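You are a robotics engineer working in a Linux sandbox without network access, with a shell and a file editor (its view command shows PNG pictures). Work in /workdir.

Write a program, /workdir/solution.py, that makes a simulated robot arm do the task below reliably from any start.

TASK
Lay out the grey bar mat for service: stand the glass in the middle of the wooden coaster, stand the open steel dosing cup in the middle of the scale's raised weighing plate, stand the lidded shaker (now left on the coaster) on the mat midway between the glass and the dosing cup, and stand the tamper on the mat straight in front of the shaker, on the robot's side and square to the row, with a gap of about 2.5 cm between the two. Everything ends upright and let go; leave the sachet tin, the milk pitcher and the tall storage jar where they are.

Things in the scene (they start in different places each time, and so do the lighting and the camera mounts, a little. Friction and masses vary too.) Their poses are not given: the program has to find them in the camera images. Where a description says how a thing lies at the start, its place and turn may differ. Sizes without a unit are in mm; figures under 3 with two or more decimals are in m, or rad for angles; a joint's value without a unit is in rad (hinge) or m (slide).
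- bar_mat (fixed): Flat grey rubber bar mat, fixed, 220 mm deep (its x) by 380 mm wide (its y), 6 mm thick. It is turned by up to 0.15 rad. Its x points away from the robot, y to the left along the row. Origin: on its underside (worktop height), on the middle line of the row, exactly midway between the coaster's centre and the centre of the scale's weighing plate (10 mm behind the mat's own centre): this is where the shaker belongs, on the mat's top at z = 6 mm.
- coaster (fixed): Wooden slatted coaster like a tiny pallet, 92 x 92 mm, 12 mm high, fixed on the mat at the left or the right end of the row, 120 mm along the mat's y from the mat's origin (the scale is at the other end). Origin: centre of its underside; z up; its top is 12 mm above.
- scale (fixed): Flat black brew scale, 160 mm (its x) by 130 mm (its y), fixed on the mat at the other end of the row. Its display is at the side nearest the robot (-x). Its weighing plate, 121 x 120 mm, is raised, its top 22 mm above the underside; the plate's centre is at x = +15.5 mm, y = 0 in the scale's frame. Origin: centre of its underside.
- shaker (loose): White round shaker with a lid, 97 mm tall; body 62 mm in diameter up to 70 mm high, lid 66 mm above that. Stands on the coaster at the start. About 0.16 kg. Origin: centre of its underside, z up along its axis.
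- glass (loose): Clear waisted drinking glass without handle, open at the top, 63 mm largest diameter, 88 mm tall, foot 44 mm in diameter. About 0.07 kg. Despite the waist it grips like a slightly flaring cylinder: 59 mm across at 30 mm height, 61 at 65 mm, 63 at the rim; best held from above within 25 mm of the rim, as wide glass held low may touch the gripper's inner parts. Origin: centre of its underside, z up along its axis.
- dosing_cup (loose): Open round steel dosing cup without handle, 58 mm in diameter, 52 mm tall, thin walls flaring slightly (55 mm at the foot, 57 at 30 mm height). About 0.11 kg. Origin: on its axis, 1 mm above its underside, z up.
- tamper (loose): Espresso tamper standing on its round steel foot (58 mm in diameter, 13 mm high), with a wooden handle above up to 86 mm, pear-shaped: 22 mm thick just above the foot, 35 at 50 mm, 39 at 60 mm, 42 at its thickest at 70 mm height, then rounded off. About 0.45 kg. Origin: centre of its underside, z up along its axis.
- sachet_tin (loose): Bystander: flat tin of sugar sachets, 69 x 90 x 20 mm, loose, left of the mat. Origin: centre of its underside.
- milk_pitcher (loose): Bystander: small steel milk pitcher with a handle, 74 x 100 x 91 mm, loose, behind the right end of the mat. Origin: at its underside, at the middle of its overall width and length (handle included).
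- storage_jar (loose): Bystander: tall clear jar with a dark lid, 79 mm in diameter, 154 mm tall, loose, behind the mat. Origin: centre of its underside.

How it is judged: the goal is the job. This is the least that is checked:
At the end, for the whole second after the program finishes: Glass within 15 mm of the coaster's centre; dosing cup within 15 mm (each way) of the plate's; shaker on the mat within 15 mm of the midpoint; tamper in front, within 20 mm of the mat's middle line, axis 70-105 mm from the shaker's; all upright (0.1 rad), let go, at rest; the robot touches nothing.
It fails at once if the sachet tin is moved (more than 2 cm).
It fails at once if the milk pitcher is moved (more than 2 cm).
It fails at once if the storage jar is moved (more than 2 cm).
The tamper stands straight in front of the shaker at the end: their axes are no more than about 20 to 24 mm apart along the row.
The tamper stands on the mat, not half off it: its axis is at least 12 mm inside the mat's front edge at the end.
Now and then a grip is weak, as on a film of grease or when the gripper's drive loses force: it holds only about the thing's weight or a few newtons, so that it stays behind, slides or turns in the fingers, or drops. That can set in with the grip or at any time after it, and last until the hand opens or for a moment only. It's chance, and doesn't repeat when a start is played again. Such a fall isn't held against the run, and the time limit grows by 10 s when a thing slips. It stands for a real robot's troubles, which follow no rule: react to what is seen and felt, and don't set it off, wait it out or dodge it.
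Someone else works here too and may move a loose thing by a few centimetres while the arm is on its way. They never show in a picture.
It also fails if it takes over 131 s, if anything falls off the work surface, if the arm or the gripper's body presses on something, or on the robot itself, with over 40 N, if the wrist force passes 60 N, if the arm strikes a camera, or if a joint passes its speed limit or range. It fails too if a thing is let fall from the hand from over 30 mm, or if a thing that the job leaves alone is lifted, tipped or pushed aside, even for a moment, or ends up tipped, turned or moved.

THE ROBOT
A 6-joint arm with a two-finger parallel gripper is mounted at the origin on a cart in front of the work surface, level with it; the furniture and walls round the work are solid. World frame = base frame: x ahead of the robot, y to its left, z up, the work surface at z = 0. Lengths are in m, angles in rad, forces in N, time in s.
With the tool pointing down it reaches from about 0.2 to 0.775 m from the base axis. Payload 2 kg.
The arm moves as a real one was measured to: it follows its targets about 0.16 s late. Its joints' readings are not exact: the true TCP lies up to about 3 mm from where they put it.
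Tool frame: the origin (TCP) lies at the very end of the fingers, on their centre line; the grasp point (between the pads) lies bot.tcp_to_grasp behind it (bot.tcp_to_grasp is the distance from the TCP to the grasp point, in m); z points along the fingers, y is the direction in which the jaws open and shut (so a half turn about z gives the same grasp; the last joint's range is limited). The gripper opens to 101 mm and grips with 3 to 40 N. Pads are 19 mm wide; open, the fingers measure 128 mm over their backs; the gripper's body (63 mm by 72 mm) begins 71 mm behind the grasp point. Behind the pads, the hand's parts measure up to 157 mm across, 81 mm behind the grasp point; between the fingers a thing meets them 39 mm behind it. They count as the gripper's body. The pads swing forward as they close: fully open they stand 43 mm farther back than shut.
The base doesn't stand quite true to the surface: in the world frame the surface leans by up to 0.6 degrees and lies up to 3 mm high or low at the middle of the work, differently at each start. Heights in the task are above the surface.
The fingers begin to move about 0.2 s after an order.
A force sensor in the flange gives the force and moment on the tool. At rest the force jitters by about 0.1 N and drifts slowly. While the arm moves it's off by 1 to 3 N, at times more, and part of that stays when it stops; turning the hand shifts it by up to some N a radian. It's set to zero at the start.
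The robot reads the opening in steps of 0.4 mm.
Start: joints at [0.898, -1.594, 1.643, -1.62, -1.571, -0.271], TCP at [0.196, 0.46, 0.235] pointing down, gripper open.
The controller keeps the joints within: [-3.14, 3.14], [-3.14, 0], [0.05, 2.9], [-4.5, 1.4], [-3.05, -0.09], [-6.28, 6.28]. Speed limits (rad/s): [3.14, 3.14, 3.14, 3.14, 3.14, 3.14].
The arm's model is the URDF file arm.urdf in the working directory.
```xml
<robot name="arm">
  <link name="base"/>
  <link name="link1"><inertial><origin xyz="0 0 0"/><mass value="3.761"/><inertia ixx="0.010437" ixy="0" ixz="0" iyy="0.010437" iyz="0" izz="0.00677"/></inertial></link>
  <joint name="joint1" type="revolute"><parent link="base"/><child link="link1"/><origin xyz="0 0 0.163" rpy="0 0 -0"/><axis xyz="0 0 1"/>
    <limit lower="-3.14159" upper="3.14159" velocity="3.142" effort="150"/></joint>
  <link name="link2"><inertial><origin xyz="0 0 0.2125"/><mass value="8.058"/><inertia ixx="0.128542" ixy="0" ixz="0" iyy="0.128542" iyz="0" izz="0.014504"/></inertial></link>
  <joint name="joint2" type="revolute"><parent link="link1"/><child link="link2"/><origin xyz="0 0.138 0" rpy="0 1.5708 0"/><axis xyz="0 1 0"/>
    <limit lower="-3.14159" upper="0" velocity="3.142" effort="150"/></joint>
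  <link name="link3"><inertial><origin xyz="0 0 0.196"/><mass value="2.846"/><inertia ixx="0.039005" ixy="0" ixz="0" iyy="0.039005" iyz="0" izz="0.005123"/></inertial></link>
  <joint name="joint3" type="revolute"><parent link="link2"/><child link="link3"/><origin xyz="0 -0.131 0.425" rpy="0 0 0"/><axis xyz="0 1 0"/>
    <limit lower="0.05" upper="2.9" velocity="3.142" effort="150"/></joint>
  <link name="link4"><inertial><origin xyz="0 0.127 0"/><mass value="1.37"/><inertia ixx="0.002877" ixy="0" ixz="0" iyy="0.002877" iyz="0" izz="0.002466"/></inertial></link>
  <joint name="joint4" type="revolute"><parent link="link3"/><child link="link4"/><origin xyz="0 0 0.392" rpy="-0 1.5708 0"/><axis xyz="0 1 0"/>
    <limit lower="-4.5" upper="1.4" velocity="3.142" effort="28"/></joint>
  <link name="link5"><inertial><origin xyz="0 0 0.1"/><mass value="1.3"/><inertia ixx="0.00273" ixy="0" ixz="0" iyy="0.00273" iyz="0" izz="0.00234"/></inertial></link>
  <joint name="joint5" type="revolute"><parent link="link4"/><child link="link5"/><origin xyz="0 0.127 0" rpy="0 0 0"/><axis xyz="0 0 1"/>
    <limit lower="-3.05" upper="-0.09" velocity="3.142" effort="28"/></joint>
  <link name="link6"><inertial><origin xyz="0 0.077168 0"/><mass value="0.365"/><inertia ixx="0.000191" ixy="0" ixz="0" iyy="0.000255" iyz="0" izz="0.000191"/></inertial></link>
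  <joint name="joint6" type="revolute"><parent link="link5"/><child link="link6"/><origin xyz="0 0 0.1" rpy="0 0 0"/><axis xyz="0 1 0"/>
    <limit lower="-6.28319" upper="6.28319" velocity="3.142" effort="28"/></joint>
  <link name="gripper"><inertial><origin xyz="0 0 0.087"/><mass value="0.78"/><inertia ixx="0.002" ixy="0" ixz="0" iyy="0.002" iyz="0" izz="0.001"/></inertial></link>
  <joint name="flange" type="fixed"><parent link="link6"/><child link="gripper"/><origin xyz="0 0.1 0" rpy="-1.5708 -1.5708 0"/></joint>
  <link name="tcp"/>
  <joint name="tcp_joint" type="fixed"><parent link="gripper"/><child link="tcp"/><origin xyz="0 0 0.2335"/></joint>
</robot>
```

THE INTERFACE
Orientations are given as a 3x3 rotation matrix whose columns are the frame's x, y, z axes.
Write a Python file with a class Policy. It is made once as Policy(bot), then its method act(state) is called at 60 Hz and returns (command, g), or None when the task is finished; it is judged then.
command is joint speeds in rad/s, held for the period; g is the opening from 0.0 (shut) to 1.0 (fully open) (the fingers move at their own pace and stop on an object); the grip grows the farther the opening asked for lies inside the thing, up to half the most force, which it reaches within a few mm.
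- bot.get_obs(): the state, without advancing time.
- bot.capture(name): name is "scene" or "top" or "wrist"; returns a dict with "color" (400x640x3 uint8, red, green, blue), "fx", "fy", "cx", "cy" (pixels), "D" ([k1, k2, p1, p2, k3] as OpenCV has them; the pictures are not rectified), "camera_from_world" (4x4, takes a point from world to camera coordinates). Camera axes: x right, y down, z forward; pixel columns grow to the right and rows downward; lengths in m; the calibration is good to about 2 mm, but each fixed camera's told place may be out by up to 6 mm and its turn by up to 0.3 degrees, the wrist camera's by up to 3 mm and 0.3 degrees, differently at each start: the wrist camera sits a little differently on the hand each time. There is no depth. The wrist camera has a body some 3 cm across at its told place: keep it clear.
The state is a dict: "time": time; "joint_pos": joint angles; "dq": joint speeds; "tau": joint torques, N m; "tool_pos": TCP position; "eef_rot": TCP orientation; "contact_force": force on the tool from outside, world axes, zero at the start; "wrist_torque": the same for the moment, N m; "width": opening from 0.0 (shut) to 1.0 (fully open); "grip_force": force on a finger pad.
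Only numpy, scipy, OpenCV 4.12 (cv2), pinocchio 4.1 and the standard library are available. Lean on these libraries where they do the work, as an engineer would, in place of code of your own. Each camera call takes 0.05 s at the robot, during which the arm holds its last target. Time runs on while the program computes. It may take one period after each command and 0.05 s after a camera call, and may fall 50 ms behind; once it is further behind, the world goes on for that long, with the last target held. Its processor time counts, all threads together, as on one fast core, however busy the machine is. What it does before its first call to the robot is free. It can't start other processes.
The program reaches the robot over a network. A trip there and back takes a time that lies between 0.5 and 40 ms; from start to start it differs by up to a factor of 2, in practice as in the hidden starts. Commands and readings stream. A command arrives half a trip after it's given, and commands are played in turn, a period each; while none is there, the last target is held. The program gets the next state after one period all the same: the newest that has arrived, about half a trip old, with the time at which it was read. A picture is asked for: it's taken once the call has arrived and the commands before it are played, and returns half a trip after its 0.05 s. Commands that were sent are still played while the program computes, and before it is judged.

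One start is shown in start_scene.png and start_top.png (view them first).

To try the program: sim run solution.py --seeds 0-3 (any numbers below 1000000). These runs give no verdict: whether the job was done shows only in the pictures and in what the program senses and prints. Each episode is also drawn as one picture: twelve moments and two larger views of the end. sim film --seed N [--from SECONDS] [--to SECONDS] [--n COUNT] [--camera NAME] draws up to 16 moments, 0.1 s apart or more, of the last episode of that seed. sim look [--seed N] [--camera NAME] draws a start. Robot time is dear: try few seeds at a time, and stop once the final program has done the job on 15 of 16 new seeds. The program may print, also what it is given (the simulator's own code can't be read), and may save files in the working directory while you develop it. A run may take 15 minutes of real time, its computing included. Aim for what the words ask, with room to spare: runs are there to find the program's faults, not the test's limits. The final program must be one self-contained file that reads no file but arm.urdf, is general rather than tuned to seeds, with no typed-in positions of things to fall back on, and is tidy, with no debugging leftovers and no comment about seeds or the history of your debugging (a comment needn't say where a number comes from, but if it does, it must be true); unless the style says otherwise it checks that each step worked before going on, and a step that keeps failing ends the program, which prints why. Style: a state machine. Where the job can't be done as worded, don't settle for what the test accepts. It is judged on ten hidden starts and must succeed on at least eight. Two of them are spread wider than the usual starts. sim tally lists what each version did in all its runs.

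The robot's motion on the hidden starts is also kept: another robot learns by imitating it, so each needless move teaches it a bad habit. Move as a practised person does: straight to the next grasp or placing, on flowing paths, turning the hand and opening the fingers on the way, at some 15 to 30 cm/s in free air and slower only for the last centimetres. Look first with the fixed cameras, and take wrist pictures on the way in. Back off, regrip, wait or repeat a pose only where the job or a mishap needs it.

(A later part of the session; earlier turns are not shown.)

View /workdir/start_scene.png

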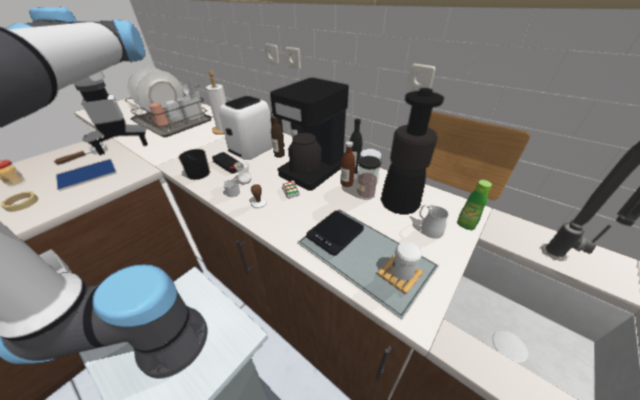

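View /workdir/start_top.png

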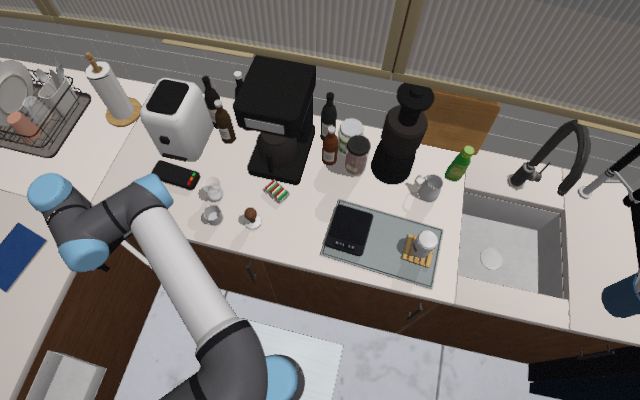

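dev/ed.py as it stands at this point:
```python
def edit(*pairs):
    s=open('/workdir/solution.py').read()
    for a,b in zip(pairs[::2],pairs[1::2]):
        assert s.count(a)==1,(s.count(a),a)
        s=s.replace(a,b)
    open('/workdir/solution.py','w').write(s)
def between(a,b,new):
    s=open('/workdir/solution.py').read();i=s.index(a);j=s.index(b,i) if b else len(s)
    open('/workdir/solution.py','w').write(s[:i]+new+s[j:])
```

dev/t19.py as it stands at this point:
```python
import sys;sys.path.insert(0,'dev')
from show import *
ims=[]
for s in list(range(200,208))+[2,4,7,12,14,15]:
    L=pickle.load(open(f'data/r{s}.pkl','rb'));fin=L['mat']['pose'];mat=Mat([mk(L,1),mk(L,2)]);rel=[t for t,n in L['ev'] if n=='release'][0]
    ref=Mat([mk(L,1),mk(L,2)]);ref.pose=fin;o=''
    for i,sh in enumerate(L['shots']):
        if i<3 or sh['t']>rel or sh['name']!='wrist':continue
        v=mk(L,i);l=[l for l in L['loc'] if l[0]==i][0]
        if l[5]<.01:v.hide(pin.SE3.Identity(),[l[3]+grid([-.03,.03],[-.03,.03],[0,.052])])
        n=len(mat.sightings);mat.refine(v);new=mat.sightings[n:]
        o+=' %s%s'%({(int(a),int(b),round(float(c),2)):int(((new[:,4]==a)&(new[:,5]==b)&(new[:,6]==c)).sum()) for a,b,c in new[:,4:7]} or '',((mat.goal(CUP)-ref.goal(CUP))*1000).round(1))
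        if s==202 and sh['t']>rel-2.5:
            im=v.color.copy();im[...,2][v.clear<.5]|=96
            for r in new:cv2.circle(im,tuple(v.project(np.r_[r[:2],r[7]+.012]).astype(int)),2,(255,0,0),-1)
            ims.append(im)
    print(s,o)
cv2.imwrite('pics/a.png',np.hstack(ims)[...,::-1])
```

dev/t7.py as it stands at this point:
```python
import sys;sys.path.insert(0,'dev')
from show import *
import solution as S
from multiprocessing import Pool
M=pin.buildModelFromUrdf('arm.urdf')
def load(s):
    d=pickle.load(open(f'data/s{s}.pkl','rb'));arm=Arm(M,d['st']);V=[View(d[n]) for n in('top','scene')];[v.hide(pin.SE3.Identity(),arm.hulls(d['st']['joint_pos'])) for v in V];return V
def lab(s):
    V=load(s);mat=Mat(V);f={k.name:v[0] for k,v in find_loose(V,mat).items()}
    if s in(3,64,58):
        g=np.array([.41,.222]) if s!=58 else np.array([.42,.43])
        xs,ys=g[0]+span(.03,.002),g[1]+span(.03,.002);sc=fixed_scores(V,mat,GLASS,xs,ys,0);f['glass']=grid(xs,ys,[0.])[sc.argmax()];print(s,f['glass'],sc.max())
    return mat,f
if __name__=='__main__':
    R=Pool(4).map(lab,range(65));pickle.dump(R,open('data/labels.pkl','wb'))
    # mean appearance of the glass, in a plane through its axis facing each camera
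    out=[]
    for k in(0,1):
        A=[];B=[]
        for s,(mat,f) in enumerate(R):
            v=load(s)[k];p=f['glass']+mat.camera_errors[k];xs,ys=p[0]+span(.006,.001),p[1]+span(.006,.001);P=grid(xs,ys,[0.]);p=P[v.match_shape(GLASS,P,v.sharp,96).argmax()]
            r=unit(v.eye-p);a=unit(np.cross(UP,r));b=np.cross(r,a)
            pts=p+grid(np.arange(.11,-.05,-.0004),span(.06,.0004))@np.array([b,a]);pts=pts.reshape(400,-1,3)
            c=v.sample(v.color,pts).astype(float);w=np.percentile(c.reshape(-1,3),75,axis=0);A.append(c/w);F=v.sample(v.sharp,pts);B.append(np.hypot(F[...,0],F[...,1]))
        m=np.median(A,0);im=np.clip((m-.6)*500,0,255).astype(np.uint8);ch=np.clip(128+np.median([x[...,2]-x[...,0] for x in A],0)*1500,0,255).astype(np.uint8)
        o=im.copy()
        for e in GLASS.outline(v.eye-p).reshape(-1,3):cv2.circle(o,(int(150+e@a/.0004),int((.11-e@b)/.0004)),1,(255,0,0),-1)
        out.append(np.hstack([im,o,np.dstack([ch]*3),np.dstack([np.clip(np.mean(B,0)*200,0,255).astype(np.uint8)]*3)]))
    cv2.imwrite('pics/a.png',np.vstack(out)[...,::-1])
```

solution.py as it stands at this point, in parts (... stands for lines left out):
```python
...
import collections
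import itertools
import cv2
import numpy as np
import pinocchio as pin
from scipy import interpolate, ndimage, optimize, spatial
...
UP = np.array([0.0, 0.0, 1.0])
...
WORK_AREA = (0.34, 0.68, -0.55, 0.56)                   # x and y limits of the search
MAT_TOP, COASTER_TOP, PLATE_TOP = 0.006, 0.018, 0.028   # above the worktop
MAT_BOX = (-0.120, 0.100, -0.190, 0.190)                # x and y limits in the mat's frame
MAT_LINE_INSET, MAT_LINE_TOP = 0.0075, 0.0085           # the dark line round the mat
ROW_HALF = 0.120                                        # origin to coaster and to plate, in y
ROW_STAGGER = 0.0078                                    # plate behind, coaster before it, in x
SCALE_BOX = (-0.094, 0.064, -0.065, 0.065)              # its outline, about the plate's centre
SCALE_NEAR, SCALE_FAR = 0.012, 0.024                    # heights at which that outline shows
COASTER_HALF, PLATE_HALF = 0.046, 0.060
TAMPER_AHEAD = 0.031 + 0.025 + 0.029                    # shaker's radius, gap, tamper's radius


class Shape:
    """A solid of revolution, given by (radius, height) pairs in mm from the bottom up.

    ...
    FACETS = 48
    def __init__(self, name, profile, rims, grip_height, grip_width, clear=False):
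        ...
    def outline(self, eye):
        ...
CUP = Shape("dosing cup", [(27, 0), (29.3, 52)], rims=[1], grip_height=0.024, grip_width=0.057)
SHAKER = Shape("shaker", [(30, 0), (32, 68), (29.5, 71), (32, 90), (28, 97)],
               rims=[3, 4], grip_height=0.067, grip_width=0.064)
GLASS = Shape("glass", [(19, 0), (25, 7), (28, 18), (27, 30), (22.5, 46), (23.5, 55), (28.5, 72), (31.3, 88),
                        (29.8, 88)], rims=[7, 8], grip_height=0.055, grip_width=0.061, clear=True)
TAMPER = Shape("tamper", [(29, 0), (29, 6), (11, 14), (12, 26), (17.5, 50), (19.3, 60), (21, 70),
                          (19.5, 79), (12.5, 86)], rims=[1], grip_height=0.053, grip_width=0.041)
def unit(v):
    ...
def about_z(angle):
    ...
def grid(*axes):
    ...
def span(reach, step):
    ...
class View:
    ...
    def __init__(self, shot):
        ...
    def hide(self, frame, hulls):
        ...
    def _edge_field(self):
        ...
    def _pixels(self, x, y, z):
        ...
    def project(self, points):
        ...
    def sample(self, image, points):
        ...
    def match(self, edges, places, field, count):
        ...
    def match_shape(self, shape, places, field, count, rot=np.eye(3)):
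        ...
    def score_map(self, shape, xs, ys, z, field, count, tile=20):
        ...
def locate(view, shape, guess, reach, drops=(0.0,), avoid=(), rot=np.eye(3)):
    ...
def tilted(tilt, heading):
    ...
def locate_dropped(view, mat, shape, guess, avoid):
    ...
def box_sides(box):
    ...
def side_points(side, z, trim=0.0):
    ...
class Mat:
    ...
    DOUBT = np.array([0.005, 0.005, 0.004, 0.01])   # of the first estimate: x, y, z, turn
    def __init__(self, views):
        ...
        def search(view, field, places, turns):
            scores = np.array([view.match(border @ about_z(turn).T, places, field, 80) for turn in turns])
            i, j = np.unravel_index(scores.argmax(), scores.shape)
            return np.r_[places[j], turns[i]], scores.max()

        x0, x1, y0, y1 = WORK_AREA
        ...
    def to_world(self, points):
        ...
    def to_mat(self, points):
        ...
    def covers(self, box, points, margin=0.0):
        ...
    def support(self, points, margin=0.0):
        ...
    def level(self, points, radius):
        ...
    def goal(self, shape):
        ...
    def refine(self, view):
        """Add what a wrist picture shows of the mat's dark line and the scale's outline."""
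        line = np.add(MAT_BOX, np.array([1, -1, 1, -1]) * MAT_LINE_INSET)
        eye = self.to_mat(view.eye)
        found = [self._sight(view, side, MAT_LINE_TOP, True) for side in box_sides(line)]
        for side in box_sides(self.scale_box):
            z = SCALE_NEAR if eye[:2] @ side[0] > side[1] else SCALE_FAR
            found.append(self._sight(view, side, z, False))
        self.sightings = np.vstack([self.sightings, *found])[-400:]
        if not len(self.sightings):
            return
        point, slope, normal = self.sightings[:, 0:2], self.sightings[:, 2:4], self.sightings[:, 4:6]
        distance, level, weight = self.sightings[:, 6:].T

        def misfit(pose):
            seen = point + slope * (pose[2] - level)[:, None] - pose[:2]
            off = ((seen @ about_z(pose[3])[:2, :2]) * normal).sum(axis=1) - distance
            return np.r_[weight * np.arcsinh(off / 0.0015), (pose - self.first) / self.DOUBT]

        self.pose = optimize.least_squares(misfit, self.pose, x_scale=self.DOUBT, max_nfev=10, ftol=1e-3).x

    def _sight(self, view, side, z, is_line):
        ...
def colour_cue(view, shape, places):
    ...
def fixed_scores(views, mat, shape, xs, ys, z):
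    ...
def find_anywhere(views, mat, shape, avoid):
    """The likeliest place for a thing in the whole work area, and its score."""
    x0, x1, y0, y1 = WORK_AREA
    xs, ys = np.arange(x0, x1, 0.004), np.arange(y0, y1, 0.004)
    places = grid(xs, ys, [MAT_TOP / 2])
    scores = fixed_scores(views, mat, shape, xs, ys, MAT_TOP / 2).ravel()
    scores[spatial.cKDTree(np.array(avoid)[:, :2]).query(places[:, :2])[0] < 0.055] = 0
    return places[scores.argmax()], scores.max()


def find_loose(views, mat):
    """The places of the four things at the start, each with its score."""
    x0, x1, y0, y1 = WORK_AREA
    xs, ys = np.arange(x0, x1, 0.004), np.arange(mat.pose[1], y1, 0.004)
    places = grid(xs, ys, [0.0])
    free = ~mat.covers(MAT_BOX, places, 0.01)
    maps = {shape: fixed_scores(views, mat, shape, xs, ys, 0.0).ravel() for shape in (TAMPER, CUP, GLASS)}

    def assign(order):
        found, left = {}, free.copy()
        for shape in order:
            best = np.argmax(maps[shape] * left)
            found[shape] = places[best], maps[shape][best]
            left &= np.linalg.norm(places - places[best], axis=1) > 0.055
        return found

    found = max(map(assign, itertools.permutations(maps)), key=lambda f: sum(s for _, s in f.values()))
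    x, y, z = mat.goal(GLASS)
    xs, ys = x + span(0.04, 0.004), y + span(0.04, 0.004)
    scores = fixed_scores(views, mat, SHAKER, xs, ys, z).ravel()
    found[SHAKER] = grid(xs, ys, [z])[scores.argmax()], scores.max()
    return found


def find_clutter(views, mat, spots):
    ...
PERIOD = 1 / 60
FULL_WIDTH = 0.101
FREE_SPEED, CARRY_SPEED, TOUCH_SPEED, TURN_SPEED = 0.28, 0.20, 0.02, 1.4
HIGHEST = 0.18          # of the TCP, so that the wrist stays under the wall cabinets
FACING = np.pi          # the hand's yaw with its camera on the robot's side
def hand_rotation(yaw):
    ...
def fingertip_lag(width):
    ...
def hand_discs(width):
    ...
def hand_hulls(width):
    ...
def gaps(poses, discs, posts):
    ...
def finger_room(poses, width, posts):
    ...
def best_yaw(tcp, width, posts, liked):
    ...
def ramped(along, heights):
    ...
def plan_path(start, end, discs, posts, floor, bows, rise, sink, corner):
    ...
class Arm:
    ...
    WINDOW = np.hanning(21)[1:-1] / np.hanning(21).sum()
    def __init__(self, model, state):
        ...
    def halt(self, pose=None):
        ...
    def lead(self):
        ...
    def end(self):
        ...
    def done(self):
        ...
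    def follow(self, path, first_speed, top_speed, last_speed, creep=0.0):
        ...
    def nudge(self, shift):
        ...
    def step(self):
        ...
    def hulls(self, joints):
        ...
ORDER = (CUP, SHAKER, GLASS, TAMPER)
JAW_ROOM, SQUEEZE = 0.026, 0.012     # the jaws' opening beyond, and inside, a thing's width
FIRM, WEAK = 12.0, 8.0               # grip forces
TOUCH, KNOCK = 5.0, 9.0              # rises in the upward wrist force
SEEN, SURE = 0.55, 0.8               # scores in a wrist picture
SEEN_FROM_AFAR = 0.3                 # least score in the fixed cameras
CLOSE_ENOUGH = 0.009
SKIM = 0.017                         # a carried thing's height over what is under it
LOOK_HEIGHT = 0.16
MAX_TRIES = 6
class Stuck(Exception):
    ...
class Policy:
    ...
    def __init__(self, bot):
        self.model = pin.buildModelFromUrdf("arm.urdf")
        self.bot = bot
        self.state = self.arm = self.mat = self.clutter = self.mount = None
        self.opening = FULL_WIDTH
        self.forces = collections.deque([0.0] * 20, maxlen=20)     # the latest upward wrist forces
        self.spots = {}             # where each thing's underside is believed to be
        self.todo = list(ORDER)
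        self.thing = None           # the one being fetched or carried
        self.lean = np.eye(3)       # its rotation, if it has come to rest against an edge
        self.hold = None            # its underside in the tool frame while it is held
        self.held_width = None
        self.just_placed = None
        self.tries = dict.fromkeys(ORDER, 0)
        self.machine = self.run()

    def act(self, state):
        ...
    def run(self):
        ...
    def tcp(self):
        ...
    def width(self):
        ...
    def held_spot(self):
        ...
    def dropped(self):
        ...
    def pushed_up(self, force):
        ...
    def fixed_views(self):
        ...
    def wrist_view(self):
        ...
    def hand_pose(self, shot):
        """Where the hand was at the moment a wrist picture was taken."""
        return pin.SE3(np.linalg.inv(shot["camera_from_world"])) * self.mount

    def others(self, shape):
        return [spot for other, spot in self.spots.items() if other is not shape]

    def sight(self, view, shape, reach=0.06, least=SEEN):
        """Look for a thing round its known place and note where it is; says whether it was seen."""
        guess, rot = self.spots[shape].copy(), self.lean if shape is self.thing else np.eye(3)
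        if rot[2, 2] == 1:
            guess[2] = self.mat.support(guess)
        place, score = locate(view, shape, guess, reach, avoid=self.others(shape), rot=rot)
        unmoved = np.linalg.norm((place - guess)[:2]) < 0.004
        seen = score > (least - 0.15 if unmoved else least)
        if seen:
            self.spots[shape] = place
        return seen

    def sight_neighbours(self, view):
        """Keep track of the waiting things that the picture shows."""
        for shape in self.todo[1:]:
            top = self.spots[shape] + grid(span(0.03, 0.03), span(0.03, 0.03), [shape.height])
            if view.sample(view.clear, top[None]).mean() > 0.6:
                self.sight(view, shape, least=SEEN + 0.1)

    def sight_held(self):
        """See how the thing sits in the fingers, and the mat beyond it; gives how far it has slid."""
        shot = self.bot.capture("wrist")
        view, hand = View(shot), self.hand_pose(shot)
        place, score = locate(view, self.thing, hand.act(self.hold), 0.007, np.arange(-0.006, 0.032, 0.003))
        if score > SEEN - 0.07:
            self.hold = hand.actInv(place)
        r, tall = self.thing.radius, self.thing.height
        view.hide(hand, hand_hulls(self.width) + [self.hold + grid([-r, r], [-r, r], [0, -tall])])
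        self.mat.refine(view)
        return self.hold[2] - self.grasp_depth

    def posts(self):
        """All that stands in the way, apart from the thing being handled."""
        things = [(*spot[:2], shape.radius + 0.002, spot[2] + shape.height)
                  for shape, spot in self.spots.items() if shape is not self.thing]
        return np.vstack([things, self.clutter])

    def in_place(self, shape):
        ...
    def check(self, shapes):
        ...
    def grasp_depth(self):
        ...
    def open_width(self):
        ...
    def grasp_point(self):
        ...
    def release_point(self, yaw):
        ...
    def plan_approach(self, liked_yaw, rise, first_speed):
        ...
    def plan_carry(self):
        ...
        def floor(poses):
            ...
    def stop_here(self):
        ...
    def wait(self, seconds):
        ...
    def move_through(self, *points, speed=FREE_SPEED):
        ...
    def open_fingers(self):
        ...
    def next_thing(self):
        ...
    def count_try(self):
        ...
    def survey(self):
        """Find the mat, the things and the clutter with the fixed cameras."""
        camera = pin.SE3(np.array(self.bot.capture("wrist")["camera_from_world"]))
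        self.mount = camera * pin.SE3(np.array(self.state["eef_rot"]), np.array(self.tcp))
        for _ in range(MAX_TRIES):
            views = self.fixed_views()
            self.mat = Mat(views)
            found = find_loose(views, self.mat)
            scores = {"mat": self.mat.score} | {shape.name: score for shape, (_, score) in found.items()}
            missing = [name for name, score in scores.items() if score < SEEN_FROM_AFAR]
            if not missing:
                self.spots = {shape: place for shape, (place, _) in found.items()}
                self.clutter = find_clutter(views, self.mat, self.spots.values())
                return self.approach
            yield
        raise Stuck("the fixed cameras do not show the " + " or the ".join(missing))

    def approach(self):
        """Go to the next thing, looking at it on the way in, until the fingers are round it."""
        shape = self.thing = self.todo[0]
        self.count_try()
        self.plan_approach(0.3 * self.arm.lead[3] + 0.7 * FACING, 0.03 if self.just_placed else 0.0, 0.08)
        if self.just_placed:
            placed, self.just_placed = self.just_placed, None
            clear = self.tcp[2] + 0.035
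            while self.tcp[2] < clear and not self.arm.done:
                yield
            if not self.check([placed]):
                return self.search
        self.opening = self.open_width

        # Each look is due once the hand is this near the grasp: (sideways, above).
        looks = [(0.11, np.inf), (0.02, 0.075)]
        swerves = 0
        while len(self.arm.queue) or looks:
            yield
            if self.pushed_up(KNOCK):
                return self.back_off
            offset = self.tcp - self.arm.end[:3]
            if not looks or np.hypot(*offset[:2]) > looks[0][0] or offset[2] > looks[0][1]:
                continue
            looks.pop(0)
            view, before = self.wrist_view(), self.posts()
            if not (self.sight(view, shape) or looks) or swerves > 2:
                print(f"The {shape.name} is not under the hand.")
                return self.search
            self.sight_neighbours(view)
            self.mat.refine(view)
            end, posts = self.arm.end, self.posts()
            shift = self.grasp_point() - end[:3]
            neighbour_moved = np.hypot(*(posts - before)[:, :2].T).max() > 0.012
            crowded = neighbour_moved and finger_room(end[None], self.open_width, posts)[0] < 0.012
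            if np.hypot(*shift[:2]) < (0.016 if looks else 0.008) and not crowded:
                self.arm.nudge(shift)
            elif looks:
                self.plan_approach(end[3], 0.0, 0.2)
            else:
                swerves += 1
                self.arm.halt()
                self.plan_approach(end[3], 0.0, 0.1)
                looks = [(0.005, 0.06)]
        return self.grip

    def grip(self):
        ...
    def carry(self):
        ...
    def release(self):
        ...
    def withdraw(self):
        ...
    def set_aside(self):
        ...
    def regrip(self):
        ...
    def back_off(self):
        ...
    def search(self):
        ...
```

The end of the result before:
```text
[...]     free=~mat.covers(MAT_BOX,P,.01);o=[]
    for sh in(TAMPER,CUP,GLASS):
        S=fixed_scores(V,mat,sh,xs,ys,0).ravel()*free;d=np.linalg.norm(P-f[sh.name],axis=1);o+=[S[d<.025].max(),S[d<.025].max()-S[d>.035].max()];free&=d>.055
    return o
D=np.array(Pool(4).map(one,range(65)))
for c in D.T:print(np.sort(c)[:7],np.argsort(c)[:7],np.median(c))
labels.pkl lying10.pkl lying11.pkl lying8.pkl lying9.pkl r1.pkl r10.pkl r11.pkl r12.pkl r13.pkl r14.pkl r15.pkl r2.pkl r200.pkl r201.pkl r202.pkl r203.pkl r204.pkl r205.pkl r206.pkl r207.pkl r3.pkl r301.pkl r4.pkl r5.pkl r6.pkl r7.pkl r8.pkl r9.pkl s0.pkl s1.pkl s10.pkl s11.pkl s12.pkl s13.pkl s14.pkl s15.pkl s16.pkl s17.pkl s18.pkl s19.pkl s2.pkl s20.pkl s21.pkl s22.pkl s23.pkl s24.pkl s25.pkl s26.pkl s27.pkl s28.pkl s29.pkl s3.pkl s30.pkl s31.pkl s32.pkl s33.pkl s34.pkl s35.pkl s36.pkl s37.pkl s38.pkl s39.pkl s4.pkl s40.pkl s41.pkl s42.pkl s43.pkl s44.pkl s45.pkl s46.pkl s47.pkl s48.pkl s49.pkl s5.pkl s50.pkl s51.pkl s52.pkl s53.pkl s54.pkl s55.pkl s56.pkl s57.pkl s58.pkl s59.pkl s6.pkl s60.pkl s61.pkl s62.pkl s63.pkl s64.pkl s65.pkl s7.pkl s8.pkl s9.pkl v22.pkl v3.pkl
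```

```bash
cd /workdir && sed -n 258,303p solution.py; cat dev/t7.py dev/show.py; cat > dev/t21.py <<'E'
import sys;sys.path.insert(0,'dev')
from t7 import *
R=pickle.load(open('data/labels.pkl','rb'));R[64][1]['glass']=np.array([.402,.22,0])
def one(s):
    V=load(s);mat=Mat(V);f=find_loose(V,mat)
    g=f[GLASS][0] if s!=65 else np.array([.5,.23,0])
    return [np.linalg.norm(g-f[CUP][0]),np.linalg.norm(g-f[TAMPER][0]),np.linalg.norm(f[CUP][0]-f[TAMPER][0]),g[0],g[1],mat.to_mat(g)[1]]
D=np.array(Pool(4).map(one,range(66)));print(np.sort(D,0)[:6],np.sort(D,0)[-3:])
E
python3 dev/t21.py
```

```text
        rough, _ = search(views[0], views[0].soft, places, span(0.24, 0.04))
        places = rough[:3] + grid(span(0.021, 0.0015), span(0.021, 0.0015), [0.0])
        fits = [search(view, view.sharp, places, rough[3] + span(0.04, 0.01)) for view in views]
        self.score = min(score for _, score in fits)
        self.first = self.pose = np.mean([pose for pose, _ in fits], axis=0)
        self.camera_errors = [(pose - self.pose)[:3] for pose, _ in fits]
        patch = grid(span(0.04, 0.01), span(0.04, 0.01), [PLATE_TOP])
        left, right = (np.median(views[0].sample(views[0].grey, self.to_world(patch + [0, y, 0])[None]))
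                       for y in (ROW_HALF, -ROW_HALF))
        self.plate = np.array([ROW_STAGGER, ROW_HALF if left < right else -ROW_HALF])
        self.scale_box = SCALE_BOX + self.plate.repeat(2)
        self.coaster_box = np.array([-1, 1, -1, 1]) * COASTER_HALF - self.plate.repeat(2)
        # Each row: x, y, the ray's two slopes, the edge's normal and distance, assumed height, weight.
        self.sightings = np.empty((0, 9))

    def to_world(self, points):
        return np.asarray(points) @ about_z(self.pose[3]).T + self.pose[:3]

    def to_mat(self, points):
        return (points - self.pose[:3]) @ about_z(self.pose[3])

    def covers(self, box, points, margin=0.0):
        x, y, _ = np.moveaxis(self.to_mat(points), -1, 0)
        return (x > box[0] - margin) & (x < box[1] + margin) & (y > box[2] - margin) & (y < box[3] + margin)

    def support(self, points, margin=0.0):
        """The height of whatever a thing would stand on at these places."""
        return self.pose[2] + np.select(
            [self.covers(box, points, margin) for box in (self.scale_box, self.coaster_box, MAT_BOX)],
            [PLATE_TOP, COASTER_TOP, MAT_TOP], 0.0)

    def level(self, points, radius):
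        """Whether a foot of this radius would stand clear of all steps at these places."""
        plate_box = np.array([-1, 1, -1, 1]) * PLATE_HALF + self.plate.repeat(2)
        tops = [(self.scale_box, plate_box), (self.coaster_box,) * 2, (MAT_BOX,) * 2]
        return np.select([self.covers(outer, points, radius) for outer, _ in tops],
                         [self.covers(inner, points, -radius) for _, inner in tops], True)

    def goal(self, shape):
        return self.to_world({CUP: (*self.plate, PLATE_TOP), GLASS: (*-self.plate, COASTER_TOP),
                              SHAKER: (0, 0, MAT_TOP), TAMPER: (-TAMPER_AHEAD, 0, MAT_TOP)}[shape])

    def refine(self, view):
        """Add what a wrist picture shows of the mat's dark line and the scale's outline."""
        line = np.add(MAT_BOX, np.array([1, -1, 1, -1]) * MAT_LINE_INSET)
        eye = self.to_mat(view.eye)
import sys;sys.path.insert(0,'dev')
from show import *
import solution as S
from multiprocessing import Pool
M=pin.buildModelFromUrdf('arm.urdf')
def load(s):
    d=pickle.load(open(f'data/s{s}.pkl','rb'));arm=Arm(M,d['st']);V=[View(d[n]) for n in('top','scene')];[v.hide(pin.SE3.Identity(),arm.hulls(d['st']['joint_pos'])) for v in V];return V
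def lab(s):
    V=load(s);mat=Mat(V);f={k.name:v[0] for k,v in find_loose(V,mat).items()}
    if s in(3,64,58):
        g=np.array([.41,.222]) if s!=58 else np.array([.42,.43])
        xs,ys=g[0]+span(.03,.002),g[1]+span(.03,.002);sc=fixed_scores(V,mat,GLASS,xs,ys,0);f['glass']=grid(xs,ys,[0.])[sc.argmax()];print(s,f['glass'],sc.max())
    return mat,f
if __name__=='__main__':
    R=Pool(4).map(lab,range(65));pickle.dump(R,open('data/labels.pkl','wb'))
    # mean appearance of the glass, in a plane through its axis facing each camera
    out=[]
    for k in(0,1):
        A=[];B=[]
        for s,(mat,f) in enumerate(R):
            v=load(s)[k];p=f['glass']+mat.camera_errors[k];xs,ys=p[0]+span(.006,.001),p[1]+span(.006,.001);P=grid(xs,ys,[0.]);p=P[v.match_shape(GLASS,P,v.sharp,96).argmax()]
            r=unit(v.eye-p);a=unit(np.cross(UP,r));b=np.cross(r,a)
            pts=p+grid(np.arange(.11,-.05,-.0004),span(.06,.0004))@np.array([b,a]);pts=pts.reshape(400,-1,3)
            c=v.sample(v.color,pts).astype(float);w=np.percentile(c.reshape(-1,3),75,axis=0);A.append(c/w);F=v.sample(v.sharp,pts);B.append(np.hypot(F[...,0],F[...,1]))
        m=np.median(A,0);im=np.clip((m-.6)*500,0,255).astype(np.uint8);ch=np.clip(128+np.median([x[...,2]-x[...,0] for x in A],0)*1500,0,255).astype(np.uint8)
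        o=im.copy()
        for e in GLASS.outline(v.eye-p).reshape(-1,3):cv2.circle(o,(int(150+e@a/.0004),int((.11-e@b)/.0004)),1,(255,0,0),-1)
        out.append(np.hstack([im,o,np.dstack([ch]*3),np.dstack([np.clip(np.mean(B,0)*200,0,255).astype(np.uint8)]*3)]))
    cv2.imwrite('pics/a.png',np.vstack(out)[...,::-1])
import pickle,sys
sys.path.insert(0,'.')
from solution import *
np.set_printoptions(precision=4,suppress=True,linewidth=200)
SH={s.name:s for s in ORDER}
def mk(L,i):
    sh=L['shots'][i]
    if sh['name']!='wrist':return View(sh)
    hand=pin.SE3(np.linalg.inv(sh['camera_from_world']))*pin.SE3(L['mount'])
    v=View(sh);v.hide(hand,hand_hulls(sh['width']));return v
def draw(v,im,e,col):
    for a,b in v.project(e): cv2.line(im,tuple((a*16).astype(int)),tuple((b*16).astype(int)),col,1,cv2.LINE_AA,4)
if __name__=='__main__':
  L=pickle.load(open(f'data/r{sys.argv[1]}.pkl','rb'));t0,t1=map(float,sys.argv[2:4]) if len(sys.argv)>2 else (0,999)
  print([(round(t,2),n) for t,n in L['ev']]);ims=[]
  for i,sh in enumerate(L['shots']):
    if i<3 or not t0<sh['t']<t1:continue
    v=mk(L,i);im=v.color.copy();im[...,2][v.clear<.5]|=96
    for j,n,g,p,s,r,d in L['loc']:
        if j==i:
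            print(i,'%.2f'%sh['t'],n[:6],p,((p-g)*1000).round(1),'%.2f'%s,'eye z %.3f'%v.eye[2],sh['mat'])
            draw(v,im,SH[n].outline(d.T@(v.eye-p))[::2]@d.T+p,(0,255,0) if s>SEEN else (255,0,0))
    cv2.putText(im,'%d t=%.1f'%(i,sh['t']),(5,390),0,.9,(255,255,0),2);ims.append(cv2.resize(im,None,fx=.625,fy=.625,interpolation=cv2.INTER_AREA))
  while len(ims)%5:ims.append(ims[0]*0)
  cv2.imwrite('pics/a.png',np.vstack([np.hstack(ims[i:i+5]) for i in range(0,len(ims),5)])[...,::-1])
[[0.0899 0.0884 0.0804 0.396  0.0585 0.2513]
 [0.0948 0.0912 0.0881 0.4    0.0605 0.2518]
 [0.0963 0.0923 0.0899 0.4    0.072  0.2615]
 [0.1    0.0948 0.0907 0.4    0.108  0.2745]
 [0.101  0.0954 0.092  0.404  0.1343 0.2994]
 [0.102  0.0962 0.0944 0.404  0.142  0.309 ]] [[0.2918 0.2841 0.2847 0.572  0.4075 0.628 ]
 [0.3176 0.2875 0.3031 0.576  0.409  0.6329]
 [0.34   0.3535 0.3314 0.58   0.4343 0.6343]]
```

```bash
cd /workdir && cat > dev/t22.py <<'E'
import sys,copy,time;sys.path.insert(0,'dev')
from t7 import *
def one(s):
    V=load(s);mat=Mat(V);f=find_loose(V,mat)
    g=f[GLASS][0] if s!=65 else np.array([.5,.23,0])
    xs,ys=np.arange(.34,.68,.004),np.arange(mat.pose[1],.56,.004);P=grid(xs,ys,[0.])
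    free=~mat.covers(MAT_BOX,P,.01);o=[];d=np.linalg.norm(P-g,axis=1)
    def marg(S,ex):
        m=free.copy()
        for k in(CUP,TAMPER):m&=np.linalg.norm(P-f[k][0],axis=1)>ex
        S=S*m;return [S[d<.025].max(),S[d<.025].max()-S[d>.035].max()]
    S=fixed_scores(V,mat,GLASS,xs,ys,0).ravel()
    o+=marg(S,.055)+marg(S,.07)
    for v,e in zip(V,mat.camera_errors):
        for k in (CUP,TAMPER,SHAKER):
            ring=k.centres
            v.hide(pin.SE3(np.eye(3),f[k][0]+e*[1,1,0]),[ring[i:i+2].reshape(-1,3) for i in range(len(ring)-1)])
    S=fixed_scores(V,mat,GLASS,xs,ys,0).ravel()
    o+=marg(S,.07)
    return o
D=np.array(Pool(4).map(one,range(66)))
for c in D.T:print(np.sort(c)[:7],np.argsort(c)[:7],np.median(c),c[65])
E
python3 dev/t22.py
```

```text
[0.3141 0.4377 0.4715 0.4763 0.4971 0.4974 0.5076] [65 58 26  7 56 63 13] 0.6508841 0.3140632
[-0.0856  0.048   0.0487  0.0545  0.0816  0.0838  0.0894] [65  7 27 58  3 64 55] 0.26154423 -0.08556515
[0.3141 0.4377 0.4715 0.4763 0.4971 0.4974 0.5076] [65 58 26  7 56 63 13] 0.6508841 0.3140632
[-0.0787  0.048   0.0487  0.0545  0.0944  0.0972  0.0984] [65  7 27 58 26  3 53] 0.26506975 -0.07866347
[0.3317 0.4377 0.472  0.4763 0.4879 0.4934 0.5052] [65 58  7 57 56 63 26] 0.654269 0.3317316
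[-0.0599 -0.0027  0.0545  0.08    0.0804  0.0822  0.0869] [65  7 58 56  3 64 27] 0.27219898 -0.059909374
```

```bash
cd /workdir && cat > dev/t23.py <<'E'
import sys,copy,time;sys.path.insert(0,'dev')
from t7 import *
V=load(65);mat=Mat(V);f=find_loose(V,mat);print(f.values(),mat.camera_errors)
xs,ys=np.arange(.34,.68,.004),np.arange(mat.pose[1],.56,.004);P=grid(xs,ys,[0.])
S=fixed_scores(V,mat,GLASS,xs,ys,0).ravel()*~mat.covers(MAT_BOX,P,.01)
for k in(CUP,TAMPER):S*=np.linalg.norm(P-f[k][0],axis=1)>.07
for i in range(8):
    b=S.argmax();print(P[b],S[b]);S*=np.linalg.norm(P-P[b],axis=1)>.04
ims=[]
for v,e in zip(V,mat.camera_errors):
    xs,ys=.5+span(.04,.002),.23+span(.04,.002);Q=grid(xs,ys,[0.]);s=v.score_map(GLASS,xs,ys,0,v.sharp,64);c=colour_cue(v,GLASS,Q.reshape(len(xs),len(ys),3));b=s.argmax();print(Q[b],s.max(),c.ravel()[b])
    u=v.project(np.array([.5,.28,.03])).astype(int);im=v.color[max(u[1]-70,0):max(u[1]-70,0)+140,max(u[0]-90,0):max(u[0]-90,0)+180];ims.append(cv2.resize(im,(900,700),interpolation=cv2.INTER_CUBIC))
cv2.imwrite('pics/a.png',np.hstack(ims)[...,::-1])
E
python3 dev/t23.py
```

View /workdir/pics/a.png

```text
dict_values([(array([0.448 , 0.3673, 0.    ]), np.float32(0.63036597)), (array([0.56  , 0.3233, 0.    ]), np.float32(0.96785194)), (array([0.504 , 0.3673, 0.    ]), np.float32(0.39962834)), (array([ 0.5546, -0.2647,  0.018 ]), np.float32(0.74395967))]) [array([-0.0007, -0.0038,  0.    ]), array([0.0008, 0.0038, 0.    ])]
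[0.4    0.1953 0.    ] 0.39272666
[0.372  0.3273 0.    ] 0.345127
[0.496  0.2553 0.    ] 0.3346216
[0.54   0.1353 0.    ] 0.2938507
[0.36   0.2313 0.    ] 0.2818187
[0.628  0.2593 0.    ] 0.26748037
[0.52   0.0993 0.    ] 0.26414952
[0.376  0.4433 0.    ] 0.25959504
[0.494 0.27  0.   ] 0.41123554 0.014429066
[0.526 0.27  0.   ] 0.3760864 -0.0068223537
```

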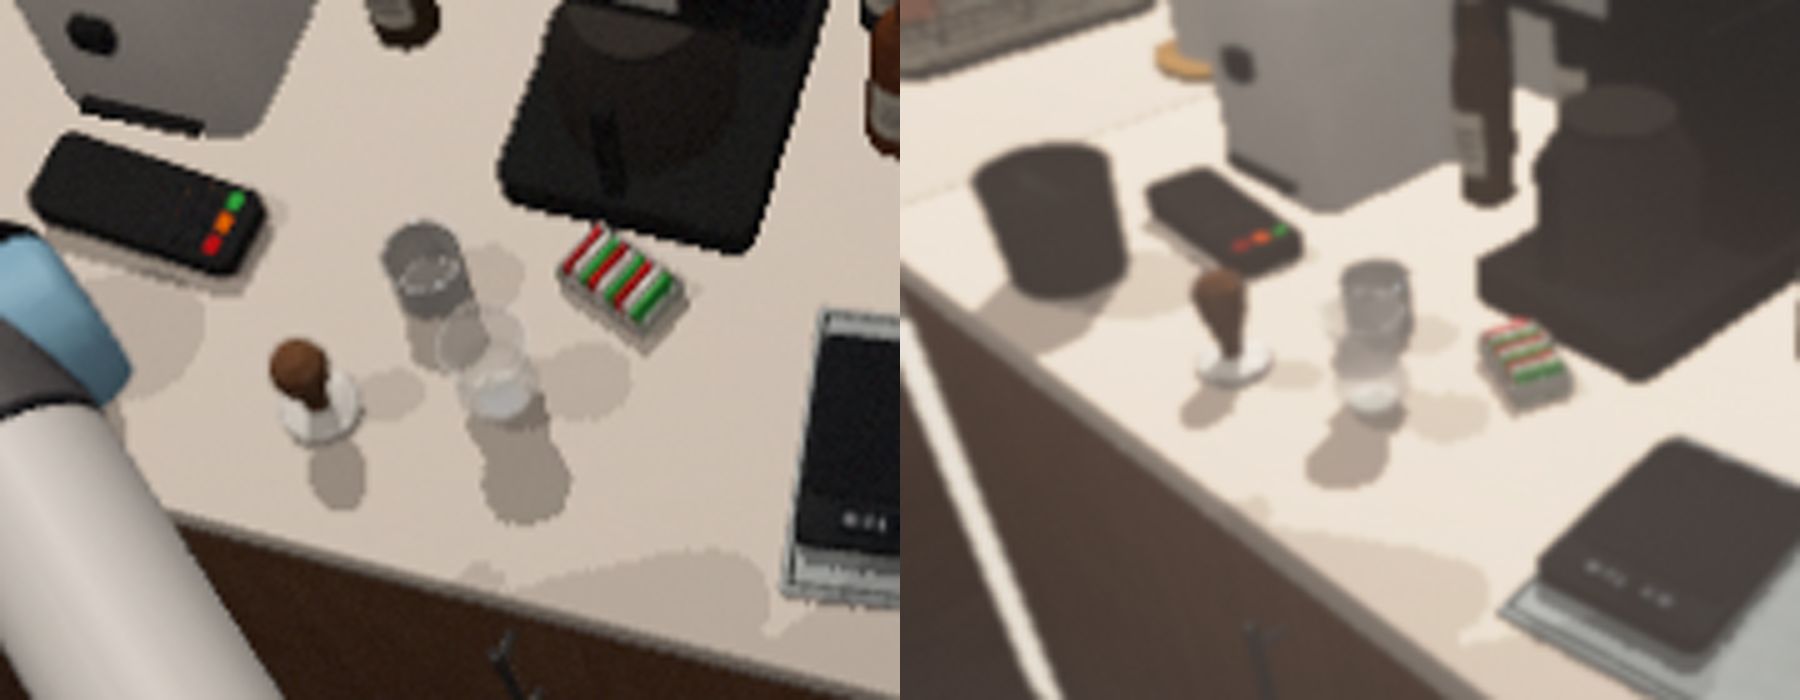

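```bash
cd /workdir && python3 dev/show.py 301 0 6 && python3 - <<'E'
import pickle,cv2,numpy as np
L=pickle.load(open('data/r301.pkl','rb'));a=cv2.imread('pics/a.png')
b=cv2.resize(L['shots'][0]['color'][...,::-1],None,fx=.625,fy=.625);b=np.hstack([b,np.zeros((250,1600,3),np.uint8)])
cv2.imwrite('pics/a.png',np.vstack([b,a]))
E
```

View /workdir/pics/a.png

```text
[(0.0, 'survey'), (0.0, 'approach'), (2.78, 'back_off'), (2.8, 'search'), (3.95, 'approach'), (5.32, 'grip'), (5.87, 'carry'), (10.25, 'release'), (10.5, 'approach'), (11.05, 'search'), (12.0, 'approach'), (13.03, 'grip'), (13.58, 'carry'), (14.72, 'release'), (14.97, 'approach'), (16.9, 'grip'), (17.45, 'carry'), (19.23, 'release'), (19.48, 'approach'), (22.17, 'search'), (23.25, 'approach'), (26.93, 'search')]
3 2.08 dosing [ 0.5633  0.3252 -0.002 ] [ 3.3  1.9 -2. ] 1.04 eye z 0.338 [ 0.5388 -0.1527  0.      0.13  ]
3 2.08 glass [0.5125 0.3551 0.    ] [  8.5 -12.1   0. ] 0.13 eye z 0.338 [ 0.5388 -0.1527  0.      0.13  ]
3 2.08 tamper [ 0.4531  0.372  -0.008 ] [ 5.1  4.7 -8. ] 1.05 eye z 0.338 [ 0.5388 -0.1527  0.      0.13  ]
4 2.63 dosing [ 0.5637  0.3256 -0.004 ] [ 0.4  0.4 -4. ] 1.10 eye z 0.260 [ 0.5388 -0.1527  0.      0.13  ]
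4 2.63 glass [0.508  0.3805 0.    ] [ 4.  13.2  0. ] 0.10 eye z 0.260 [ 0.5388 -0.1527  0.      0.13  ]
5 3.95 dosing [ 0.5633  0.3252 -0.004 ] [-0.4 -0.4 -4. ] 1.11 eye z 0.334 [ 0.5388 -0.1527  0.      0.13  ]
6 4.03 dosing [ 0.5636  0.3251 -0.006 ] [ 0.4 -0.2 -6. ] 1.11 eye z 0.335 [ 0.5388 -0.1527  0.      0.13  ]
6 4.03 glass [0.4678 0.328  0.    ] [-36.2 -39.3   0. ] 0.14 eye z 0.335 [ 0.5388 -0.1527  0.      0.13  ]
7 4.82 dosing [ 0.5637  0.3256 -0.004 ] [ 0.1  0.5 -4. ] 1.06 eye z 0.255 [ 0.5388 -0.1527  0.      0.13  ]
7 4.82 glass [0.4969 0.3566 0.    ] [ -7.1 -10.6   0. ] 0.08 eye z 0.255 [ 0.5388 -0.1527  0.      0.13  ]
```

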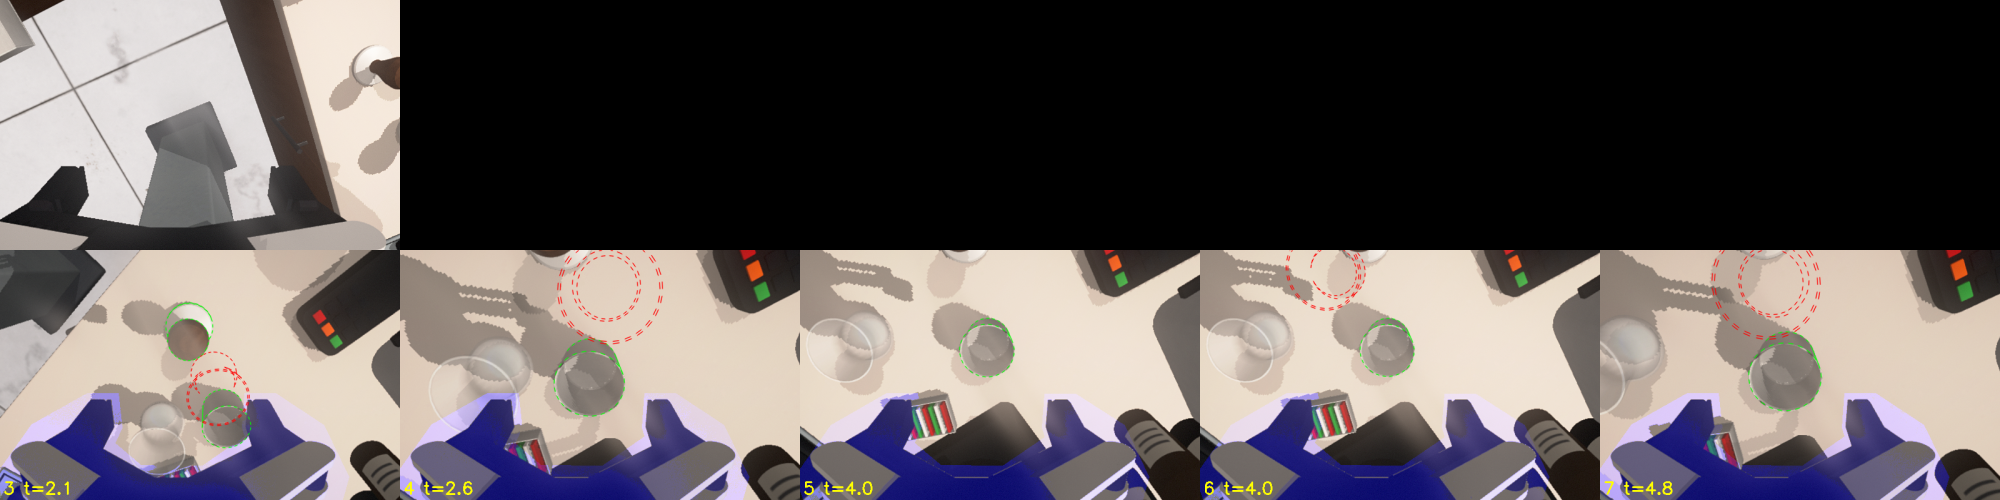

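```bash
cd /workdir/dev && cp ../solution.py v_before.py && python3 - <<'E'
from ed import *
edit('''SCALE_NEAR, SCALE_FAR = 0.012, 0.024                    # heights at which that outline shows
''','''SCALE_RIM = 0.024                                       # height at which its far sides show
''',
'''        for side in box_sides(self.scale_box):
            z = SCALE_NEAR if eye[:2] @ side[0] > side[1] else SCALE_FAR
            found.append(self._sight(view, side, z, False))
''','''        found += [self._sight(view, side, SCALE_RIM, False) for side in box_sides(self.scale_box)
                  if eye[:2] @ side[0] < side[1]]
''',
"of the mat's dark line and the scale's outline.","of the mat's dark line and the scale's far sides.",
'''    """The likeliest place for a thing in the whole work area, and its score."""''',
'''    """The likeliest place for a thing, leaving out the bystanders' side of the mat, and its score."""''',
'''    scores[spatial.cKDTree(np.array(avoid)''','''    scores[mat.covers((MAT_BOX[1], np.inf, -np.inf, MAT_BOX[3]), places)] = 0
    scores[spatial.cKDTree(np.array(avoid)''',
'''    """The places of the four things at the start, each with its score."""''',
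'''    """The places of the four things at the start, each with its score.

    The glass is faint from afar, so other places that suit it nearly as well are given too.
    """''',
'''            left &= np.linalg.norm(places - places[best], axis=1) > 0.055
        return found

    found = max(map(assign, itertools.permutations(maps)), key=lambda f: sum(s for _, s in f.values()))
''','''            left &= np.linalg.norm(places - places[best], axis=1) > 0.07
        return found, left

    found, left = max(map(assign, itertools.permutations(maps)),
                      key=lambda fit: sum(score for _, score in fit[0].values()))
    rivals = []
    while len(rivals) < 4 and (maps[GLASS] * left).max() > max(found[GLASS][1] - 0.12, 0):
        rivals.append(places[np.argmax(maps[GLASS] * left)])
        left &= np.linalg.norm(places - rivals[-1], axis=1) > 0.04
''',
'''scores.max()
    return found
''','''scores.max()
    return found, rivals
''',
'''        self.todo = list(ORDER)
''','''        self.rivals = []            # where else the glass may be, until the wrist camera has seen it
        self.todo = list(ORDER)
''',
"found = find_loose(views, self.mat)","found, self.rivals = find_loose(views, self.mat)",
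'''        return np.vstack([things, self.clutter])''',
'''        rivals = [(*spot[:2], GLASS.radius, GLASS.height) for spot in self.rivals if self.thing is not GLASS]
        return np.vstack([things + rivals, self.clutter])''',
"view, before = self.wrist_view(), self.posts()","view, before = self.wrist_view(), self.others(shape)",
'''            end, posts = self.arm.end, self.posts()
            shift''','''            end = self.arm.end
            shift''',
"np.hypot(*(posts - before)[:, :2].T).max() > 0.012","np.hypot(*np.subtract(self.others(shape), before)[:, :2].T).max() > 0.012",
"finger_room(end[None], self.open_width, posts)[0]","finger_room(end[None], self.open_width, self.posts())[0]",
)
between("    def sight(self, view","    def sight_held",'''    def guesses(self, shape):
        return [self.spots[shape], *(self.rivals if shape is GLASS else [])]

    def sight(self, view, shape, reach=0.06, least=SEEN, guesses=None):
        """Look for a thing round its known place and note where it is; says whether it was seen."""
        rot = self.lean if shape is self.thing else np.eye(3)
        for guess in self.guesses(shape) if guesses is None else guesses:
            if rot[2, 2] == 1:
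                guess = np.r_[guess[:2], self.mat.support(guess)]
            place, score = locate(view, shape, guess, reach, avoid=self.others(shape), rot=rot)
            unmoved = np.linalg.norm((place - guess)[:2]) < 0.004
            if score > (least - 0.15 if unmoved else least):
                self.spots[shape] = place
                if shape is GLASS:
                    self.rivals = []
                return True
        return False

    def sight_neighbours(self, view):
        """Keep track of the waiting things that the picture shows."""
        for shape in self.todo[1:]:
            top = grid(span(0.03, 0.03), span(0.03, 0.03), [shape.height])[None]
            shown = [spot for spot in self.guesses(shape) if view.sample(view.clear, spot + top).mean() > 0.4]
            self.sight(view, shape, least=SEEN + 0.1, guesses=shown)

''')
E
cd ..; sed -i 's/f=find_loose(V,mat);/f,rv=find_loose(V,mat);/' dev/t13.py; python3 dev/t13.py
cat > dev/t24.py <<'E'
import sys,time;sys.path.insert(0,'dev')
from t7 import *
def one(s):
    V=load(s);mat=Mat(V);f,rv=find_loose(V,mat);return len(rv)
print(Pool(4).map(one,range(66)))
L=pickle.load(open('data/r301.pkl','rb'));V=load(65);P=Policy(None);P.mat=Mat(V);f,P.rivals=find_loose(V,P.mat);P.spots={k:v[0] for k,v in f.items()};P.thing=CUP;print(P.spots[GLASS],P.rivals)
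v=mk(L,3);P.sight(v,CUP);t=time.process_time();P.sight_neighbours(v);print(time.process_time()-t,P.spots[GLASS],P.rivals)
E
python3 dev/t24.py; python3 dev/t19.py
```

```text
[0.0057 0.0046 0.0312 0.0057] [[27  2]
 [48  2]] [0.7155 0.6141 0.4377 0.5882]
[0, 0, 0, 2, 0, 0, 0, 0, 0, 0, 0, 0, 0, 0, 0, 0, 0, 0, 0, 0, 0, 0, 0, 0, 0, 0, 0, 1, 0, 0, 0, 0, 0, 0, 0, 0, 0, 0, 0, 0, 0, 0, 0, 0, 0, 0, 0, 0, 0, 0, 0, 0, 0, 0, 0, 0, 0, 0, 3, 1, 0, 0, 0, 0, 2, 3]
[0.4    0.1953 0.    ] [array([0.372 , 0.3273, 0.    ]), array([0.496 , 0.2553, 0.    ]), array([0.54  , 0.1353, 0.    ])]
0.027289361000000012 [ 0.5131  0.2626 -0.001 ] []
200  [1.9 4.2 0. ] [1.9 4.2 0. ] [1.9 4.2 0. ] {(-1, 0, 0.11): 20, (0, 1, 0.18): 13}[-0.1 -0.7 -2.2] {(1, 0, 0.09): 9, (0, -1, 0.18): 8}[-0.2 -1.  -1.5]
201  [-0.5  4.9  5. ] [-0.5  4.9  5. ] [-0.5  4.9  5. ] {(-1, 0, 0.11): 21, (0, 1, 0.18): 10}[-0.5 -1.7  2.6] {(1, 0, 0.09): 9, (0, -1, 0.18): 7}[ 0.1 -0.   0.1]
202  [-1.5  4.7  4.1] [-1.5  4.7  4.1] [-1.5  4.7  4.1] [-1.5  4.7  4.1] [-1.5  4.7  4.1]
203  [6.7 7.6 0.7] [6.7 7.6 0.7] [6.7 7.6 0.7] {(-1, 0, 0.11): 20, (0, 1, 0.18): 14}[ 0.9  0.5 -3.2] {(1, 0, 0.09): 9, (-1, 0, 0.11): 26, (0, -1, 0.18): 4}[ 0.3 -0.7 -1.1]
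204  [2.9 1.5 0.4] [2.9 1.5 0.4] [2.9 1.5 0.4] {(-1, 0, 0.11): 20, (0, 1, 0.18): 11}[-0.6  1.  -0.7] {(-1, 0, 0.11): 25, (0, -1, 0.18): 4}[-0.8  0.9 -0.4]
205  [7.1 5.  0. ] [7.1 5.  0. ] [7.1 5.  0. ] {(-1, 0, 0.11): 27, (0, 1, 0.18): 12}[ 0.4  0.9 -2.2] {(1, 0, 0.09): 9, (0, -1, 0.18): 9}[-0.   0.  -0.3]
206  [-4.2  3.4  3.5] [-4.2  3.4  3.5] [-4.2  3.4  3.5] [-4.2  3.4  3.5] {(-1, 0, 0.11): 27, (0, 1, 0.18): 15}[-0.1 -2.5  1.7] {(1, 0, 0.09): 9, (0, -1, 0.18): 9}[ 0.1 -0.9 -0.7]
207  [ 5.   2.9 -2.1] [ 5.   2.9 -2.1] [ 5.   2.9 -2.1] {(1, 0, 0.09): 7, (1, 0, 0.07): 6}[ 1.8  2.8 -2.9] {(1, 0, 0.09): 5, (0, -1, -0.05): 12}[ 1.5 -0.4 -1.8]
2  [-1.8  3.8  1.3] [-1.8  3.8  1.3] [-1.8  3.8  1.3] [-1.8  3.8  1.3] [-1.8  3.8  1.3] {(1, 0, 0.09): 4, (0, 1, 0.18): 4, (0, -1, -0.05): 11}[-1.7  1.   0.7]
4  [-1.8  6.5 -2.4] [-1.8  6.5 -2.4] [-1.8  6.5 -2.4] [-1.8  6.5 -2.4] [-1.8  6.5 -2.4] {(0, -1, -0.05): 10}[-2.4  1.9 -0.6]
7  [-1.3  5.4 -1. ] [-1.3  5.4 -1. ] [-1.3  5.4 -1. ] [-1.3  5.4 -1. ] {(0, -1, -0.05): 10}[-1.4  1.3  0.7]
12  [ 1.   3.6 -1.8] [ 1.   3.6 -1.8] [ 1.   3.6 -1.8] [ 1.   3.6 -1.8] {(-1, 0, 0.11): 20, (0, 1, 0.18): 15}[-0.6  1.9 -2.8] {(-1, 0, 0.11): 31, (0, 1, 0.18): 13, (0, -1, 0.18): 4}[-1.2  0.3 -0.7] {(-1, 0, 0.11): 31, (0, 1, 0.18): 12, (0, -1, 0.18): 4}[-1.2  0.  -0.5] {(-1, 0, 0.11): 31, (0, 1, 0.18): 9}[-1.2  0.  -0.7] {(1, 0, 0.09): 10, (-1, 0, 0.11): 26, (0, -1, 0.18): 6}[-1.2 -0.1 -0.4]
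14  [ 0.6 10.1 -0.4] [ 0.6 10.1 -0.4] [ 0.6 10.1 -0.4] [ 0.6 10.1 -0.4] [ 0.6 10.1 -0.4] [ 0.6 10.1 -0.4] [ 0.6 10.1 -0.4] {(-1, 0, 0.11): 20, (0, 1, 0.18): 12}[ 1.1  2.6 -3.4] {(1, 0, 0.09): 9, (0, -1, 0.18): 8}[ 0.7  0.7 -0.4]
15  [-2.6  6.6  2.2] [-2.6  6.6  2.2] [-2.6  6.6  2.2] {(-1, 0, 0.11): 29, (0, 1, 0.18): 14, (0, -1, 0.18): 7}[-0.3  0.5 -1.2] {(-1, 0, 0.11): 30, (0, 1, 0.18): 13, (0, -1, 0.18): 7}[-0.2  0.4 -1.4] {(-1, 0, 0.11): 27, (0, 1, 0.18): 8}[-0.2  0.4 -1.9] {(1, 0, 0.09): 10, (-1, 0, 0.11): 27, (0, -1, 0.18): 8}[ 0.1  0.3 -1.7]
```

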